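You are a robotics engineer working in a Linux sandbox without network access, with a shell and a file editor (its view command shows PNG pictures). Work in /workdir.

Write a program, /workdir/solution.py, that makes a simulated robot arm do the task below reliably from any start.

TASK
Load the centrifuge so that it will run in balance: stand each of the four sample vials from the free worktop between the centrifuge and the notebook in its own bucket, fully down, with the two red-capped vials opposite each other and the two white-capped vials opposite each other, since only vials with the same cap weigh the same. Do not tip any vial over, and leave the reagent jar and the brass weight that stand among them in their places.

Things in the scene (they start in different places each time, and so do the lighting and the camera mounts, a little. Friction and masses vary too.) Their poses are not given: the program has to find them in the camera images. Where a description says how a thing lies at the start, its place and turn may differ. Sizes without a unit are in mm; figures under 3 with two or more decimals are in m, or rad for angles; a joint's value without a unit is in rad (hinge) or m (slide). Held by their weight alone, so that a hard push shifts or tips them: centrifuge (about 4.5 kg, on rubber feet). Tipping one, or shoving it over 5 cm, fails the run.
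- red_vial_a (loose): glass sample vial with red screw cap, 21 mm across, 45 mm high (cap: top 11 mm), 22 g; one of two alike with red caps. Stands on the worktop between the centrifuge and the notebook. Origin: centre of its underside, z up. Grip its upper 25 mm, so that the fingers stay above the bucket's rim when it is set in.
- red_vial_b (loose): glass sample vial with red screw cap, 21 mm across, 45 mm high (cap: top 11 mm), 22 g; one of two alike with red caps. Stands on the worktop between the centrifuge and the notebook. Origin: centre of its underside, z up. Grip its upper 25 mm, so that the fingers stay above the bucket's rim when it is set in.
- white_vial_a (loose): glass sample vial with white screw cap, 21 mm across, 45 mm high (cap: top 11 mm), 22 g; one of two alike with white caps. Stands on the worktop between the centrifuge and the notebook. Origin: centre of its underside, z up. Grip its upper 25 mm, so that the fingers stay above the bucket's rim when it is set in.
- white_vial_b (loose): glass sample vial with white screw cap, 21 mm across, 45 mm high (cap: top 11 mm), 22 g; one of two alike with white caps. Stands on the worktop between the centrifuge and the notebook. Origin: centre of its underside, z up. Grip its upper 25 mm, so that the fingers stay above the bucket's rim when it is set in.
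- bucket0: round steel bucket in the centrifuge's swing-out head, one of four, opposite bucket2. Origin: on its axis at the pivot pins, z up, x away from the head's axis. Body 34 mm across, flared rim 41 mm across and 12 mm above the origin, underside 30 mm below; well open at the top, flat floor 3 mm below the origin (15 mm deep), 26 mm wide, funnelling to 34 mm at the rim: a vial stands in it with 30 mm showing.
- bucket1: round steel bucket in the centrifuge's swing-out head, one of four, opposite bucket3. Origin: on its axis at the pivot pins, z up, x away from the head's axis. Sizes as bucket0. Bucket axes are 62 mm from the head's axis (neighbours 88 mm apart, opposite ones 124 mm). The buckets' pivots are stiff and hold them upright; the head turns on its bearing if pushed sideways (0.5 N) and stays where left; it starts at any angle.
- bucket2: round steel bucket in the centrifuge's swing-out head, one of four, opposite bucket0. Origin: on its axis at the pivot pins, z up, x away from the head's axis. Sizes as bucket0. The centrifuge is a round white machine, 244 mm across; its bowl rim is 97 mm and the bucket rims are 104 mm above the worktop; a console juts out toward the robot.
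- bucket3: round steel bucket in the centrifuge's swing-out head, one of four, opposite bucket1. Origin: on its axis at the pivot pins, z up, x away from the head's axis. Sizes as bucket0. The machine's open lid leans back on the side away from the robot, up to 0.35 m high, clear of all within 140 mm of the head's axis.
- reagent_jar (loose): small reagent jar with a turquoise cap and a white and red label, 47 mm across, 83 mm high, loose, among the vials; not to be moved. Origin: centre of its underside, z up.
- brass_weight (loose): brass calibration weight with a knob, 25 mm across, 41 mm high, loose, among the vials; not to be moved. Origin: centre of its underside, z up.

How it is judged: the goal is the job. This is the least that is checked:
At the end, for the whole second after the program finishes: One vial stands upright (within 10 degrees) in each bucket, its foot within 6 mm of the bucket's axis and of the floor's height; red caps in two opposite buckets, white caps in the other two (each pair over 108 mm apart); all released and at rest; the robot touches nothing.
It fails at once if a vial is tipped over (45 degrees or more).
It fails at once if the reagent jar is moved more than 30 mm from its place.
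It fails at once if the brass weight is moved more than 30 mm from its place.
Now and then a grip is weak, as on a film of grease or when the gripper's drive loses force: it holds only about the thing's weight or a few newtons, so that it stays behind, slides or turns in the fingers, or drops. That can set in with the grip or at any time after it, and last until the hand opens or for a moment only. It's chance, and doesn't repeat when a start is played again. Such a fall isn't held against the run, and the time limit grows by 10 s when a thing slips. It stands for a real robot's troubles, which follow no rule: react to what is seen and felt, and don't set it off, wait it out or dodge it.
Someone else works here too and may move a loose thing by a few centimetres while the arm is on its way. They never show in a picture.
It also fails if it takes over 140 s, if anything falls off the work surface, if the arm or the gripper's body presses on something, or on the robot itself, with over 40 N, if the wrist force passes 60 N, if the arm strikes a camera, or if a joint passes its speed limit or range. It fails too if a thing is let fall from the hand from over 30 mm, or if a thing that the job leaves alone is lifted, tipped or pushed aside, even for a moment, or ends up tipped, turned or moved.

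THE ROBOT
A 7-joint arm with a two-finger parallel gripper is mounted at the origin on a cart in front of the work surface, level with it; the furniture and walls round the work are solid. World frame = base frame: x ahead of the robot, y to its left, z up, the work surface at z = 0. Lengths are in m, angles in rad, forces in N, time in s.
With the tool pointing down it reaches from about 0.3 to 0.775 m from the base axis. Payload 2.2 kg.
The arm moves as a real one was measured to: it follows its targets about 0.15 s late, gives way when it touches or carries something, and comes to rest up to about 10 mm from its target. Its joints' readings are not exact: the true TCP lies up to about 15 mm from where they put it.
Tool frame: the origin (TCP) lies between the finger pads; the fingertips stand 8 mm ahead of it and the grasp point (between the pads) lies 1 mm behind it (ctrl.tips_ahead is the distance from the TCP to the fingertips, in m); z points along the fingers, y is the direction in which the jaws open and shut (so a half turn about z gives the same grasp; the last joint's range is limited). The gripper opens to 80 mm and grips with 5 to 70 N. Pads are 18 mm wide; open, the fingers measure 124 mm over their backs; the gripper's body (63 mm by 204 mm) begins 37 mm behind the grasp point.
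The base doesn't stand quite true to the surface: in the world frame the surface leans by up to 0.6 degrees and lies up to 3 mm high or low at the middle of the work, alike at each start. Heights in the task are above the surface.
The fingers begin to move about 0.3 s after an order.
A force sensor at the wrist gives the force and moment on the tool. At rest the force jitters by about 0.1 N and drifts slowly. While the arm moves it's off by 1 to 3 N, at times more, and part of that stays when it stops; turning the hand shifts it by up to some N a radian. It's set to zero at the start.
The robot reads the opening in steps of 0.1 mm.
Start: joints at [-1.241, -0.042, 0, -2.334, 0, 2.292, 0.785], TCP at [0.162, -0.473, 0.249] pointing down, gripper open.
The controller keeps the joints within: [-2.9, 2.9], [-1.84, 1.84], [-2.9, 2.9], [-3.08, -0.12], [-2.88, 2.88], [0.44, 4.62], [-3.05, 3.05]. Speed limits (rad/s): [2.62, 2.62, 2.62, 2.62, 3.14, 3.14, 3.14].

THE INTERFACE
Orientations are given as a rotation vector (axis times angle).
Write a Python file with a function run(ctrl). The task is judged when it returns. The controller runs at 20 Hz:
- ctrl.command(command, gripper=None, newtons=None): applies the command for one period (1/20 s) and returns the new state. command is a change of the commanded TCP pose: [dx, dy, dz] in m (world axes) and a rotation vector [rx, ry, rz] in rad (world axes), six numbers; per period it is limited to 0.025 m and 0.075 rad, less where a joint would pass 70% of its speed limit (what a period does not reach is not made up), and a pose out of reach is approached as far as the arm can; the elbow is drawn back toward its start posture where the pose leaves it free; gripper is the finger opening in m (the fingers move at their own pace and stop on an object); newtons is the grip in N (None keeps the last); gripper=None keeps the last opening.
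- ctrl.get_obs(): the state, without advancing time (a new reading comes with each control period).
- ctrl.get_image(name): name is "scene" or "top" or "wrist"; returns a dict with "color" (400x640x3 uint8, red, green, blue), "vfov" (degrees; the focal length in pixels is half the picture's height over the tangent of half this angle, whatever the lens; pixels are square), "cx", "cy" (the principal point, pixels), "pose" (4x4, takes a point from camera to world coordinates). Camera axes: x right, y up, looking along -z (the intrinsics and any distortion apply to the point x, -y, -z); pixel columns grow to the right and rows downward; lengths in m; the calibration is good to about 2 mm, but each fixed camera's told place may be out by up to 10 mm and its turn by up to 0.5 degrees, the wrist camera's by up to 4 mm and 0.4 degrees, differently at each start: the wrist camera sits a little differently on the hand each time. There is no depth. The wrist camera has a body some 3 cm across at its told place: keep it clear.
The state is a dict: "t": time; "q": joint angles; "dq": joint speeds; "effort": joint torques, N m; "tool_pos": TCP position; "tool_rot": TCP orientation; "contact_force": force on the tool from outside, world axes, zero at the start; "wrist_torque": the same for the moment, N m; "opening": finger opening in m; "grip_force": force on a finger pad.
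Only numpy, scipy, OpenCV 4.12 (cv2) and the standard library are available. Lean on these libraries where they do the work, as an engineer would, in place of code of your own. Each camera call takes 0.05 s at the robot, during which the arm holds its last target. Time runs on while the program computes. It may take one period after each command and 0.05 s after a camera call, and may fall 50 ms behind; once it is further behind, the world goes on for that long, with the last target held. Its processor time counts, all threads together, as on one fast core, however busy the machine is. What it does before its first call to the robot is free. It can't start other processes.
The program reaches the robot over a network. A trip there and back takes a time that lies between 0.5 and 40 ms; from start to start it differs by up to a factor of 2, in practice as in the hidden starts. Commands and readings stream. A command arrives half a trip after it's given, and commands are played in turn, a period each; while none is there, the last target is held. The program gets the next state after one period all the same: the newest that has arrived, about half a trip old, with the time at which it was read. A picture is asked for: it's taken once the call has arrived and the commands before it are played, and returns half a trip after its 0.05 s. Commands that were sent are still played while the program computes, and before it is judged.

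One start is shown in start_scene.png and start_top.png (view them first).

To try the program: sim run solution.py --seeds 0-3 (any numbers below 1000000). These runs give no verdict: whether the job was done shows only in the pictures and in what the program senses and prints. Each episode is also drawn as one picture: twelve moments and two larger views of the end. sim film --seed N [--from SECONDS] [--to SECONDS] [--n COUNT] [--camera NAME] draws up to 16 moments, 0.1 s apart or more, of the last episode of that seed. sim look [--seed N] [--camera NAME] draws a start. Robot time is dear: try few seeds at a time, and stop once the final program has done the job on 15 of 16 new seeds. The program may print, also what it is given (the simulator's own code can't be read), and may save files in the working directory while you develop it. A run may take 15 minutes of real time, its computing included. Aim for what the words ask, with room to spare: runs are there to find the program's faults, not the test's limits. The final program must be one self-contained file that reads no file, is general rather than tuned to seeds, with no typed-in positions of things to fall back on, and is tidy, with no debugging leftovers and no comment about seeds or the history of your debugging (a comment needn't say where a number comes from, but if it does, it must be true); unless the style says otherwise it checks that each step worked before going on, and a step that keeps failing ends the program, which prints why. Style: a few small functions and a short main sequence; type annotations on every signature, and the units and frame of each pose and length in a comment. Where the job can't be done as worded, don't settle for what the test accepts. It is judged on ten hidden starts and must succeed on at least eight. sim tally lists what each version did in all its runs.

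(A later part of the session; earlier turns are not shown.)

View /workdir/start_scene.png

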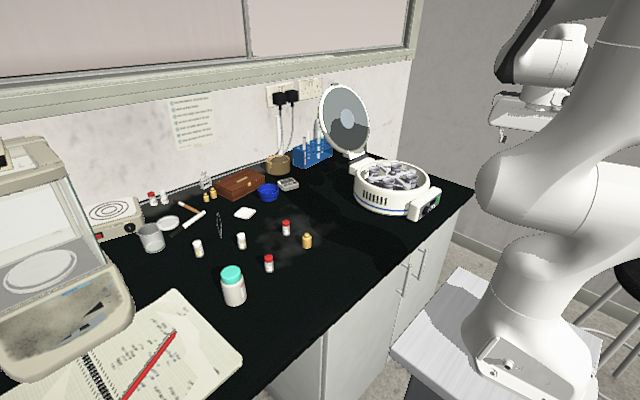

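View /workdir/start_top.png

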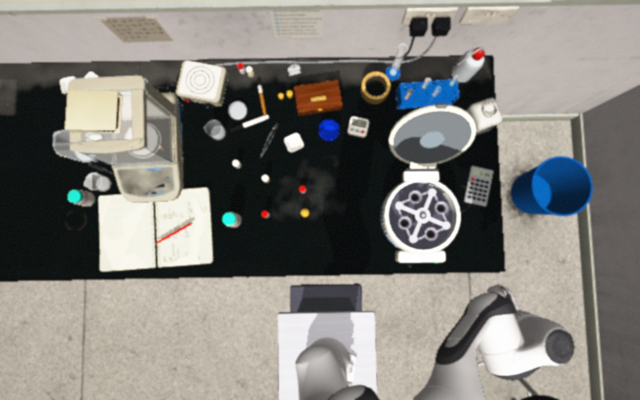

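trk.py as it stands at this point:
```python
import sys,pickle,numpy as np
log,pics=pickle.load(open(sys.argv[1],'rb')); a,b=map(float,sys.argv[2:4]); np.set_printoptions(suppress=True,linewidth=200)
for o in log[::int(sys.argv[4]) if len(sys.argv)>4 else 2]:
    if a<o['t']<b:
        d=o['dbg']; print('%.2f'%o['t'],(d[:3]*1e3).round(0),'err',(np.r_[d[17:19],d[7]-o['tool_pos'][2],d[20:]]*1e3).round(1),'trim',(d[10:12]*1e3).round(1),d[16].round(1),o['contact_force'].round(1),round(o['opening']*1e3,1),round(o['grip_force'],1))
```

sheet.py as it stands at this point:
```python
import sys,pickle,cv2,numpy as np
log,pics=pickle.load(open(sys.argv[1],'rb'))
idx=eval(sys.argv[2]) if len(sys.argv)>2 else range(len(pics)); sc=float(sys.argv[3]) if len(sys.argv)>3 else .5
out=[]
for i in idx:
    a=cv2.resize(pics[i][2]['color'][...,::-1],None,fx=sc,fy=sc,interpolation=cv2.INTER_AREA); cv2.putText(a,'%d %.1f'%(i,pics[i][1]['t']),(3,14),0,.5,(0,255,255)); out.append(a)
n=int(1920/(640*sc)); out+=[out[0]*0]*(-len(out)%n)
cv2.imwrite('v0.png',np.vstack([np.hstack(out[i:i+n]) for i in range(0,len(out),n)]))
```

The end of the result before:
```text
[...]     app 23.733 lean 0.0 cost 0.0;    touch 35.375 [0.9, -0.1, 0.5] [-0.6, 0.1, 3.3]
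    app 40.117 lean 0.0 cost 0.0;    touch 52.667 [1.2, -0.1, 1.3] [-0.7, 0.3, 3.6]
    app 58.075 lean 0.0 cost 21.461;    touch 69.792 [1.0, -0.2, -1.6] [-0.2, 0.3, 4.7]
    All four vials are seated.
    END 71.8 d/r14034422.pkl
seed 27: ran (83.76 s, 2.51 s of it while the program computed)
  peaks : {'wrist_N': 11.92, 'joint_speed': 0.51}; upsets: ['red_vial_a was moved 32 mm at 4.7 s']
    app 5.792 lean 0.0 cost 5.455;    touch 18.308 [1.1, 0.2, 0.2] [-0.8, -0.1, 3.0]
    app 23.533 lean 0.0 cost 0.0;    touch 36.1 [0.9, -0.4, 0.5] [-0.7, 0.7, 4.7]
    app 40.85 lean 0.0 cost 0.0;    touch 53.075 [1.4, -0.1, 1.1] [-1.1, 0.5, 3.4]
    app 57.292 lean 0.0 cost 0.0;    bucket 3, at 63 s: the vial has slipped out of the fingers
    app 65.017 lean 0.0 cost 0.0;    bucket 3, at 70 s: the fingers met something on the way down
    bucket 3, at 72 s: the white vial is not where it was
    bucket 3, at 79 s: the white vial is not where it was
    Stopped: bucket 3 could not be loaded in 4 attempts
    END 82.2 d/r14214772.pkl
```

```bash
cd /workdir; grep -A42 "^seed 20" o1.txt | tail -22; python3 trk.py d/r14128975.pkl 27 38 3;  python3 sheet.py d/r14128975.pkl "range(12,25)" .75; mv v0.png v1.png; python3 sheet.py d/r14033258.pkl "range(22,34)" .75
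```

View /workdir/v1.png

View /workdir/v0.png

```text
    bucket 1, at 29 s: the vial has slipped out of the fingers
    peaks [[[620.5, 192.5, 7.6], 0.997, 'white']]
    jar [568.5, 156.5, 7.6] [551.2, 145.5, -23.7] 0.562
    seen [['white', [620.5, 192.5, 7.6]], ['brass', [536.5, 86.5, 7.6]], ['jar', [551.2, 145.5, -23.7]]] [[622.5, 196.5, 7.6], [558.6, 149.5, 4.5], [516.5, 67.5, 7.6]]
    approach 31.658 [622.5, 196.5, 220.0, 605.8, 0.0] [620.5, 192.5, 40.6, 600.9, 0.0] 0.0 [0.0]
    vial [620.5, 192.5, 7.6] [621.0, 196.5, 7.5] 0.939 1.0
    vial [621.0, 196.5, 7.5] [621.0, 197.2, 7.5] 0.733 0.595
    forces [-0.5, -0.5, -0.5, -0.7, -0.2, 0.3, -0.2, -0.0, 0.6, 0.3, -0.2, 11.4, 1.0, 10.3, 5.9, 8.9]
    bucket 1, at 37 s: the fingers met something on the way down
    peaks [[[627.0, 192.5, 7.5], 0.72, 'white']]
    jar [561.0, 150.5, 7.5] [565.7, 152.4, 7.4] 0.375
    seen [['white', [627.0, 192.5, 7.5]], ['brass', [539.0, 86.5, 7.5]]] [[621.0, 196.5, 7.5], [536.5, 86.5, 7.6]]
--
seed 20 drawn, picture: /workdir/pics/film_37_20.png
seed 21 drawn, picture: /workdir/pics/film_37_21.png
seed 22 drawn, picture: /workdir/pics/film_37_22.png
seed 23 drawn, picture: /workdir/pics/film_37_23.png
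seed 24 drawn, picture: /workdir/pics/film_37_24.png
seed 25 drawn, picture: /workdir/pics/film_37_25.png
seed 26 drawn, picture: /workdir/pics/film_37_26.png
seed 27 drawn, picture: /workdir/pics/film_37_27.png
8 run
27.03 [623. 197.  42.] err [ 0.3  0.1 -0.8 -0.5 -0.3  2.2] trim [2.7 2.7] -1.0 [-0.1 -0.5 -0.4] 42.0 0.0
27.18 [623. 197.  41.] err [ 0.1 -0.  -1.  -0.9 -0.3  0.5] trim [2.8 2.7] -1.0 [-0.6 -1.3 -0.1] 42.0 0.0
27.33 [623. 197.  41.] err [-0.5 -0.2  0.2 -1.   0.2 -0.4] trim [2.8 2.7] -1.0 [-0.4 -1.2 -0.3] 42.0 0.0
27.54 [623. 197.  41.] err [-1.5 -0.6 -0.4 -1.7  2.  -0.7] trim [2.8 2.7] -1.0 [-0.3 -0.9 -0.1] 42.0 0.0
27.69 [623. 197.  41.] err [-1.5 -0.6 -0.4 -1.7  2.  -0.7] trim [2.8 2.7] -1.0 [-0.3 -0.9 -0.1] 42.0 0.0
27.84 [623. 197.  41.] err [-1.5 -0.6 -0.4 -1.7  1.9 -0.7] trim [2.8 2.7] -1.0 [-0.4 -0.8 -0.1] 36.6 0.0
27.99 [623. 197.  41.] err [-1.4 -0.6 -0.4 -1.8  1.8 -0.7] trim [2.8 2.7] -1.0 [-0.4 -0.8 -0.4] 22.1 0.0
28.14 [623. 197.  41.] err [-1.5 -0.6 -0.4 -1.8  1.9 -0.7] trim [2.8 2.7] -0.5 [-0.2 -0.9  0. ] 20.3 25.0
28.29 [623. 197.  46.] err [-1.5 -0.6  0.1 -1.8  1.9 -0.7] trim [2.2 2.5] 1.0 [-0.3 -0.7 -0.1] 20.9 1.4
28.44 [623. 197.  54.] err [-1.9 -0.9  3.8 -2.6  3.3 -0.7] trim [1.6 2.2] 1.0 [-0.2 -0.1 -0.6] 20.9 0.6
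28.59 [623. 197.  58.] err [-4.  -1.6  4.9 -4.1  9.4 -0.6] trim [0.6 1.8] 1.0 [ 0.3 -1.3 -0. ] 20.9 0.6
28.74 [623. 197.  59.] err [-3.4 -1.3  2.7 -2.8  7.8 -0.3] trim [-0.5  1.4] 1.0 [ 0.2 -0.6  1. ] 19.7 0.6
28.89 [623. 197.  59.] err [-1.3 -0.5  2.1 -1.1  4.1 -0.1] trim [-0.5  1.4] 1.0 [-0.1 -0.7  0. ] 19.6 0.6
29.04 [623. 197.  59.] err [-0.4 -0.1  2.9 -0.1  2.2 -0.1] trim [-0.5  1.4] 1.0 [-0.4 -0.8 -0.1] 19.7 0.6
29.26 [623. 197.  64.] err [-0.4 -0.1  2.8 -0.1  2.2 -0.1] trim [-0.5  1.4] 1.0 [-0.4 -0.7 -0.5] 19.7 0.6
29.41 [623. 197.  70.] err [-1.  -0.3  5.  -0.9  5.2 -0.1] trim [-0.5  1.4] 1.0 [-0.4 -0.4 -0.8] 12.9 0.0
29.56 [623. 197.  74.] err [-1.9 -0.5  3.5 -1.5  7.9  0.1] trim [-0.5  1.1] 1.0 [ 0.2 -1.1 -0.2] 0.6 0.0
29.71 [623. 197.  94.] err [-1.9 -0.3  3.3 -0.2  6.   0.7] trim [-0.4  0.8] 1.0 [-0.8 -1.3 -1.7] 0.4 0.0
29.86 [623. 197. 129.] err [-3.9 -0.2  7.2  0.6  9.3  1.7] trim [-0.3  0.6] 1.0 [-0.7 -1.2 -0.8] 0.4 0.0
30.01 [622. 196. 172.] err [-6.1 -0.3  5.7  1.5 14.4  3.1] trim [-0.2  0.4] 1.0 [ 0.5 -2.5 -0.1] 0.4 0.0
30.16 [614. 184. 203.] err [-5.8  0.1  0.9  4.  17.   5.6] trim [-0.1  0.3] 0.8 [-0.8  1.2 -0.5] 0.4 0.0
30.31 [598. 159. 218.] err [-7.8 -1.4 -3.9 10.8 14.1  7.8] trim [-0.1  0.2] 0.3 [0.1 1.1 1.9] 0.4 0.0
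30.46 [577. 128. 220.] err [-11.   -1.5   0.9  19.9   4.7   9.9] trim [-0.1  0.2] 0.0 [0.3 1.6 1.7] 0.4 0.0
30.61 [570. 118. 220.] err [-11.1   1.5   4.1  27.7 -22.6  13.6] trim [-0.1  0.1] 0.0 [-0.1 -1.  -0.6] 0.4 0.0
30.76 [580. 133. 220.] err [ -4.8   5.4   2.7  23.7 -24.4  13.8] trim [-0.   0.1] 0.0 [-0.9 -1.9 -1.1] 0.4 0.0
30.91 [602. 165. 220.] err [  4.3   6.2  -1.2  14.9 -10.8  -3.3] trim [-0.   0.1] 0.0 [-1.7 -3.7 -1.3] 0.4 0.0
31.06 [616. 187. 220.] err [ 11.6   5.1  -6.8   3.3  14.8 -17.4] trim [-0.  0.] 0.0 [-1.7 -0.1  0.1] 0.4 0.0
31.21 [622. 196. 220.] err [  8.4   1.1  -3.5  -4.3  29.4 -19.6] trim [-0.  0.] 0.0 [ 0.5  0.9 -0.9] 0.4 0.0
31.36 [623. 197. 220.] err [  3.5   2.3   1.9  -4.   25.8 -17. ] trim [-0.  0.] 0.0 [ 0.8 -0.6 -0.5] 0.4 0.0
31.51 [623. 197. 220.] err [  0.7   1.7   2.   -2.9  21.6 -15.8] trim [-0.  0.] 0.0 [-0.3 -1.2  0.3] 0.4 0.0
31.66 [623. 197. 220.] err [  0.4   1.6   0.8  -2.4  20.3 -15.5] trim [-0.  0.] 0.0 [-0.2 -0.9 -0.2] 0.4 0.0
31.97 [622. 196. 214.] err [  0.6   1.7   0.9  -2.1  19.4 -15.5] trim [-0.  0.] -1.0 [-0.2 -0.6 -0.1] 0.4 0.0
32.12 [621. 194. 199.] err [  0.9   1.   -0.4  -0.1  12.6 -15.5] trim [-0.  0.] -1.0 [-0.1 -0.3  0.5] 0.4 0.0
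32.27 [621. 193. 175.] err [  1.4   0.9  -1.1   4.6  -2.1 -14.3] trim [-0.  0.] -1.0 [ 0.5 -0.6  0.4] 0.4 0.0
32.42 [621. 193. 148.] err [  1.1   0.9  -0.5   6.5  -8.2 -12.7] trim [-0.  0.] -1.0 [-1.5 -0.3  1.6] 0.4 0.0
32.57 [621. 193. 126.] err [  1.5   1.    1.7   6.6 -10.5 -12.2] trim [-0.  0.] -1.0 [ 0.7 -0.8 -0.1] 0.4 0.0
32.72 [621. 193. 112.] err [  1.3   0.8   3.1   5.6 -10.  -12.3] trim [-0.  0.] -1.0 [-0.9  0.4 -1.1] 0.4 0.0
32.87 [621. 193. 108.] err [  0.9   0.7   3.1   4.5  -7.7 -12.1] trim [-0.  0.] -1.0 [-0.7 -0.7 -1.1] 0.4 0.0
33.02 [621. 193. 108.] err [  0.4   0.6   2.    3.6  -5.4 -12.1] trim [-0.  0.] -1.0 [-0.5 -0.9 -0.6] 0.4 0.0
33.23 [621. 193. 106.] err [  0.    0.5   1.8   3.1  -3.6 -12.1] trim [-0.   0.1] -1.0 [-0.6 -0.8 -0.4] 0.4 0.0
33.38 [621. 195. 100.] err [  0.1   0.9   0.4   3.1  -3.7 -12.1] trim [0.  0.3] -1.0 [-0.4 -0.9  0.2] 0.4 0.0
33.52 [621. 196.  92.] err [  0.4   2.4  -2.2   2.9  -3.5 -10.1] trim [0.1 0.8] -1.0 [-0.7 -1.3 -0.5] 0.4 0.0
33.67 [621. 196.  84.] err [ 1.1  3.  -0.9  2.4 -2.8 -6.4] trim [0.3 1.9] -1.0 [-0.9 -1.7 -0.1] 0.4 0.0
33.83 [621. 196.  78.] err [ 1.8  1.7  0.3  1.4 -0.9 -3.4] trim [0.8 2.9] -1.0 [-0.3 -1.3  0.9] 0.4 0.0
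33.98 [621. 196.  75.] err [ 1.7  0.8  0.1  0.6  1.  -1.1] trim [1.5 3.5] -1.0 [-0.6 -1.  -0.7] 0.4 0.0
34.12 [621. 196.  75.] err [ 0.5  0.3  0.3 -0.   2.4  0.3] trim [1.8 3.6] -1.0 [-0.3 -0.8 -0.7] 0.4 0.0
34.27 [621. 196.  75.] err [-0.7 -0.  -0.3 -0.6  4.5  0.8] trim [1.8 3.6] -1.0 [-0.5 -0.8 -0.1] 0.4 0.0
34.48 [621. 196.  73.] err [-0.8 -0.1 -0.4 -0.7  4.8  0.8] trim [1.5 3.5] -1.0 [-0.4 -0.8 -0.3] 0.4 0.0
34.63 [621. 196.  69.] err [-0.3  0.1 -1.2 -0.1  2.8  0.8] trim [1.3 3.5] -1.0 [-0.7 -1.4  0.5] 0.4 0.0
34.78 [621. 196.  67.] err [ 0.7  0.4 -1.3  0.9 -0.9  0.9] trim [1.3 3.6] -1.0 [-0.  -0.9 -0.5] 0.4 0.0
34.93 [621. 196.  62.] err [ 0.7  0.3  0.3  0.9 -1.4  0.9] trim [1.6 3.8] -1.0 [-0.4 -1.4  0.3] 0.4 0.0
35.08 [621. 196.  57.] err [ 0.5  0.3 -1.5  0.8 -1.3  0.9] trim [1.8 3.9] -1.0 [-0.9 -1.1  0.6] 0.4 0.0
35.23 [621. 196.  52.] err [ 0.6  0.2 -1.2  0.6 -1.2  0.9] trim [2. 4.] -1.0 [-3.2 -2.5 11.4] 0.4 7.7
35.38 [621. 196.  47.] err [-1.1 -0.3 -6.4 -0.7  2.7  0.9] trim [1.9 4. ] -1.0 [-1.6 -1.4  5.9] 0.4 2.9
35.53 [621. 196.  46.] err [ -1.   -0.3 -11.3  -0.6   2.4   0.8] trim [1.6 3.9] -1.0 [-2.7 -1.9 11.3] 0.4 5.7
35.68 [621. 196.  46.] err [ -1.   -0.3 -13.   -0.6   2.4   0.9] trim [1.6 3.9] -1.0 [-2.5 -1.6 11.2] 0.4 5.7
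35.83 [621. 196.  46.] err [ -1.   -0.3 -12.7  -0.7   2.7   0.9] trim [1.6 3.9] -1.0 [-0.9 -2.9 12.5] 5.9 6.5
35.98 [621. 196.  46.] err [ -2.6  -0.5 -13.2  -1.9   7.1   1.2] trim [1.6 3.9] -1.0 [-0.7 -1.6 10.7] 20.3 5.4
36.13 [621. 196.  46.] err [ -2.3  -0.8 -12.7  -1.7   6.5   0.6] trim [1.6 3.9] -1.0 [-1.3 -0.5  9.4] 35.3 4.9
36.28 [621. 196.  46.] err [ -1.2  -2.6 -11.3  -2.3   4.1  -0.7] trim [1.6 3.9] -1.0 [ 0.4 -0.3  1.7] 41.7 0.0
36.43 [621. 196.  46.] err [ 1.3 -1.9 -1.9 -0.2 -2.7 -0.7] trim [1.6 3.9] -0.5 [-0.6 -1.3 -1.6] 42.0 0.0
36.58 [621. 196.  53.] err [ 1.3 -1.8  2.  -0.1 -3.2 -0.7] trim [2.2 3.2] 1.0 [-1.  -1.  -0.5] 42.0 0.0
36.73 [621. 196.  63.] err [-0.9 -2.2  4.3 -1.8  3.4 -0.3] trim [2.5 2.4] 1.0 [-1.5 -1.7 -1.6] 42.0 0.0
36.88 [621. 196.  74.] err [-4.2 -2.3  4.2 -3.7 12.5  0.6] trim [1.6 1.5] 1.0 [ 0.2  0.1 -0.4] 42.0 0.0
37.03 [621. 196.  80.] err [-4.9 -1.9  2.8 -2.3 10.8  1.2] trim [-0.2  0.6] 1.0 [ 0.2 -0.7  0.2] 42.0 0.0
37.18 [621. 196.  82.] err [-2.7 -1.   1.7  0.1  4.7  1.3] trim [-1.7 -0. ] 1.0 [-0.5 -1.1 -0.1] 42.0 0.0
37.33 [621. 196.  97.] err [-0.4 -0.3  2.2  1.5  0.8  1.3] trim [-1.2 -0. ] 1.0 [-0.5 -1.3 -0.7] 42.0 0.0
37.48 [621. 196. 127.] err [-1.8 -0.6  6.7  0.6  4.3  1.4] trim [-0.9 -0. ] 1.0 [ 0.5 -1.1 -1.9] 42.0 0.0
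37.63 [620. 195. 169.] err [-3.9 -1.1  6.4 -0.4 10.1  1.5] trim [-0.7 -0. ] 1.0 [ 0.8 -2.2 -2.7] 42.0 0.0
37.78 [613. 184. 201.] err [-4.4 -1.1  2.7  0.1 14.1  2.6] trim [-0.5 -0. ] 0.8 [ 0.2 -0.4  1.5] 42.0 0.0
37.93 [597. 160. 217.] err [-6.7 -2.8 -3.6  5.  12.2 11.1] trim [-0.4 -0. ] 0.3 [-0.8  1.6  1.7] 42.0 0.0
Traceback (most recent call last):
  File "/workdir/sheet.py", line 6, in <module>
    a=cv2.resize(pics[i][2]['color'][...,::-1],None,fx=sc,fy=sc,interpolation=cv2.INTER_AREA); cv2.putText(a,'%d %.1f'%(i,pics[i][1]['t']),(3,14),0,.5,(0,255,255)); out.append(a)
                 ~~~~^^^
IndexError: list index out of range
```

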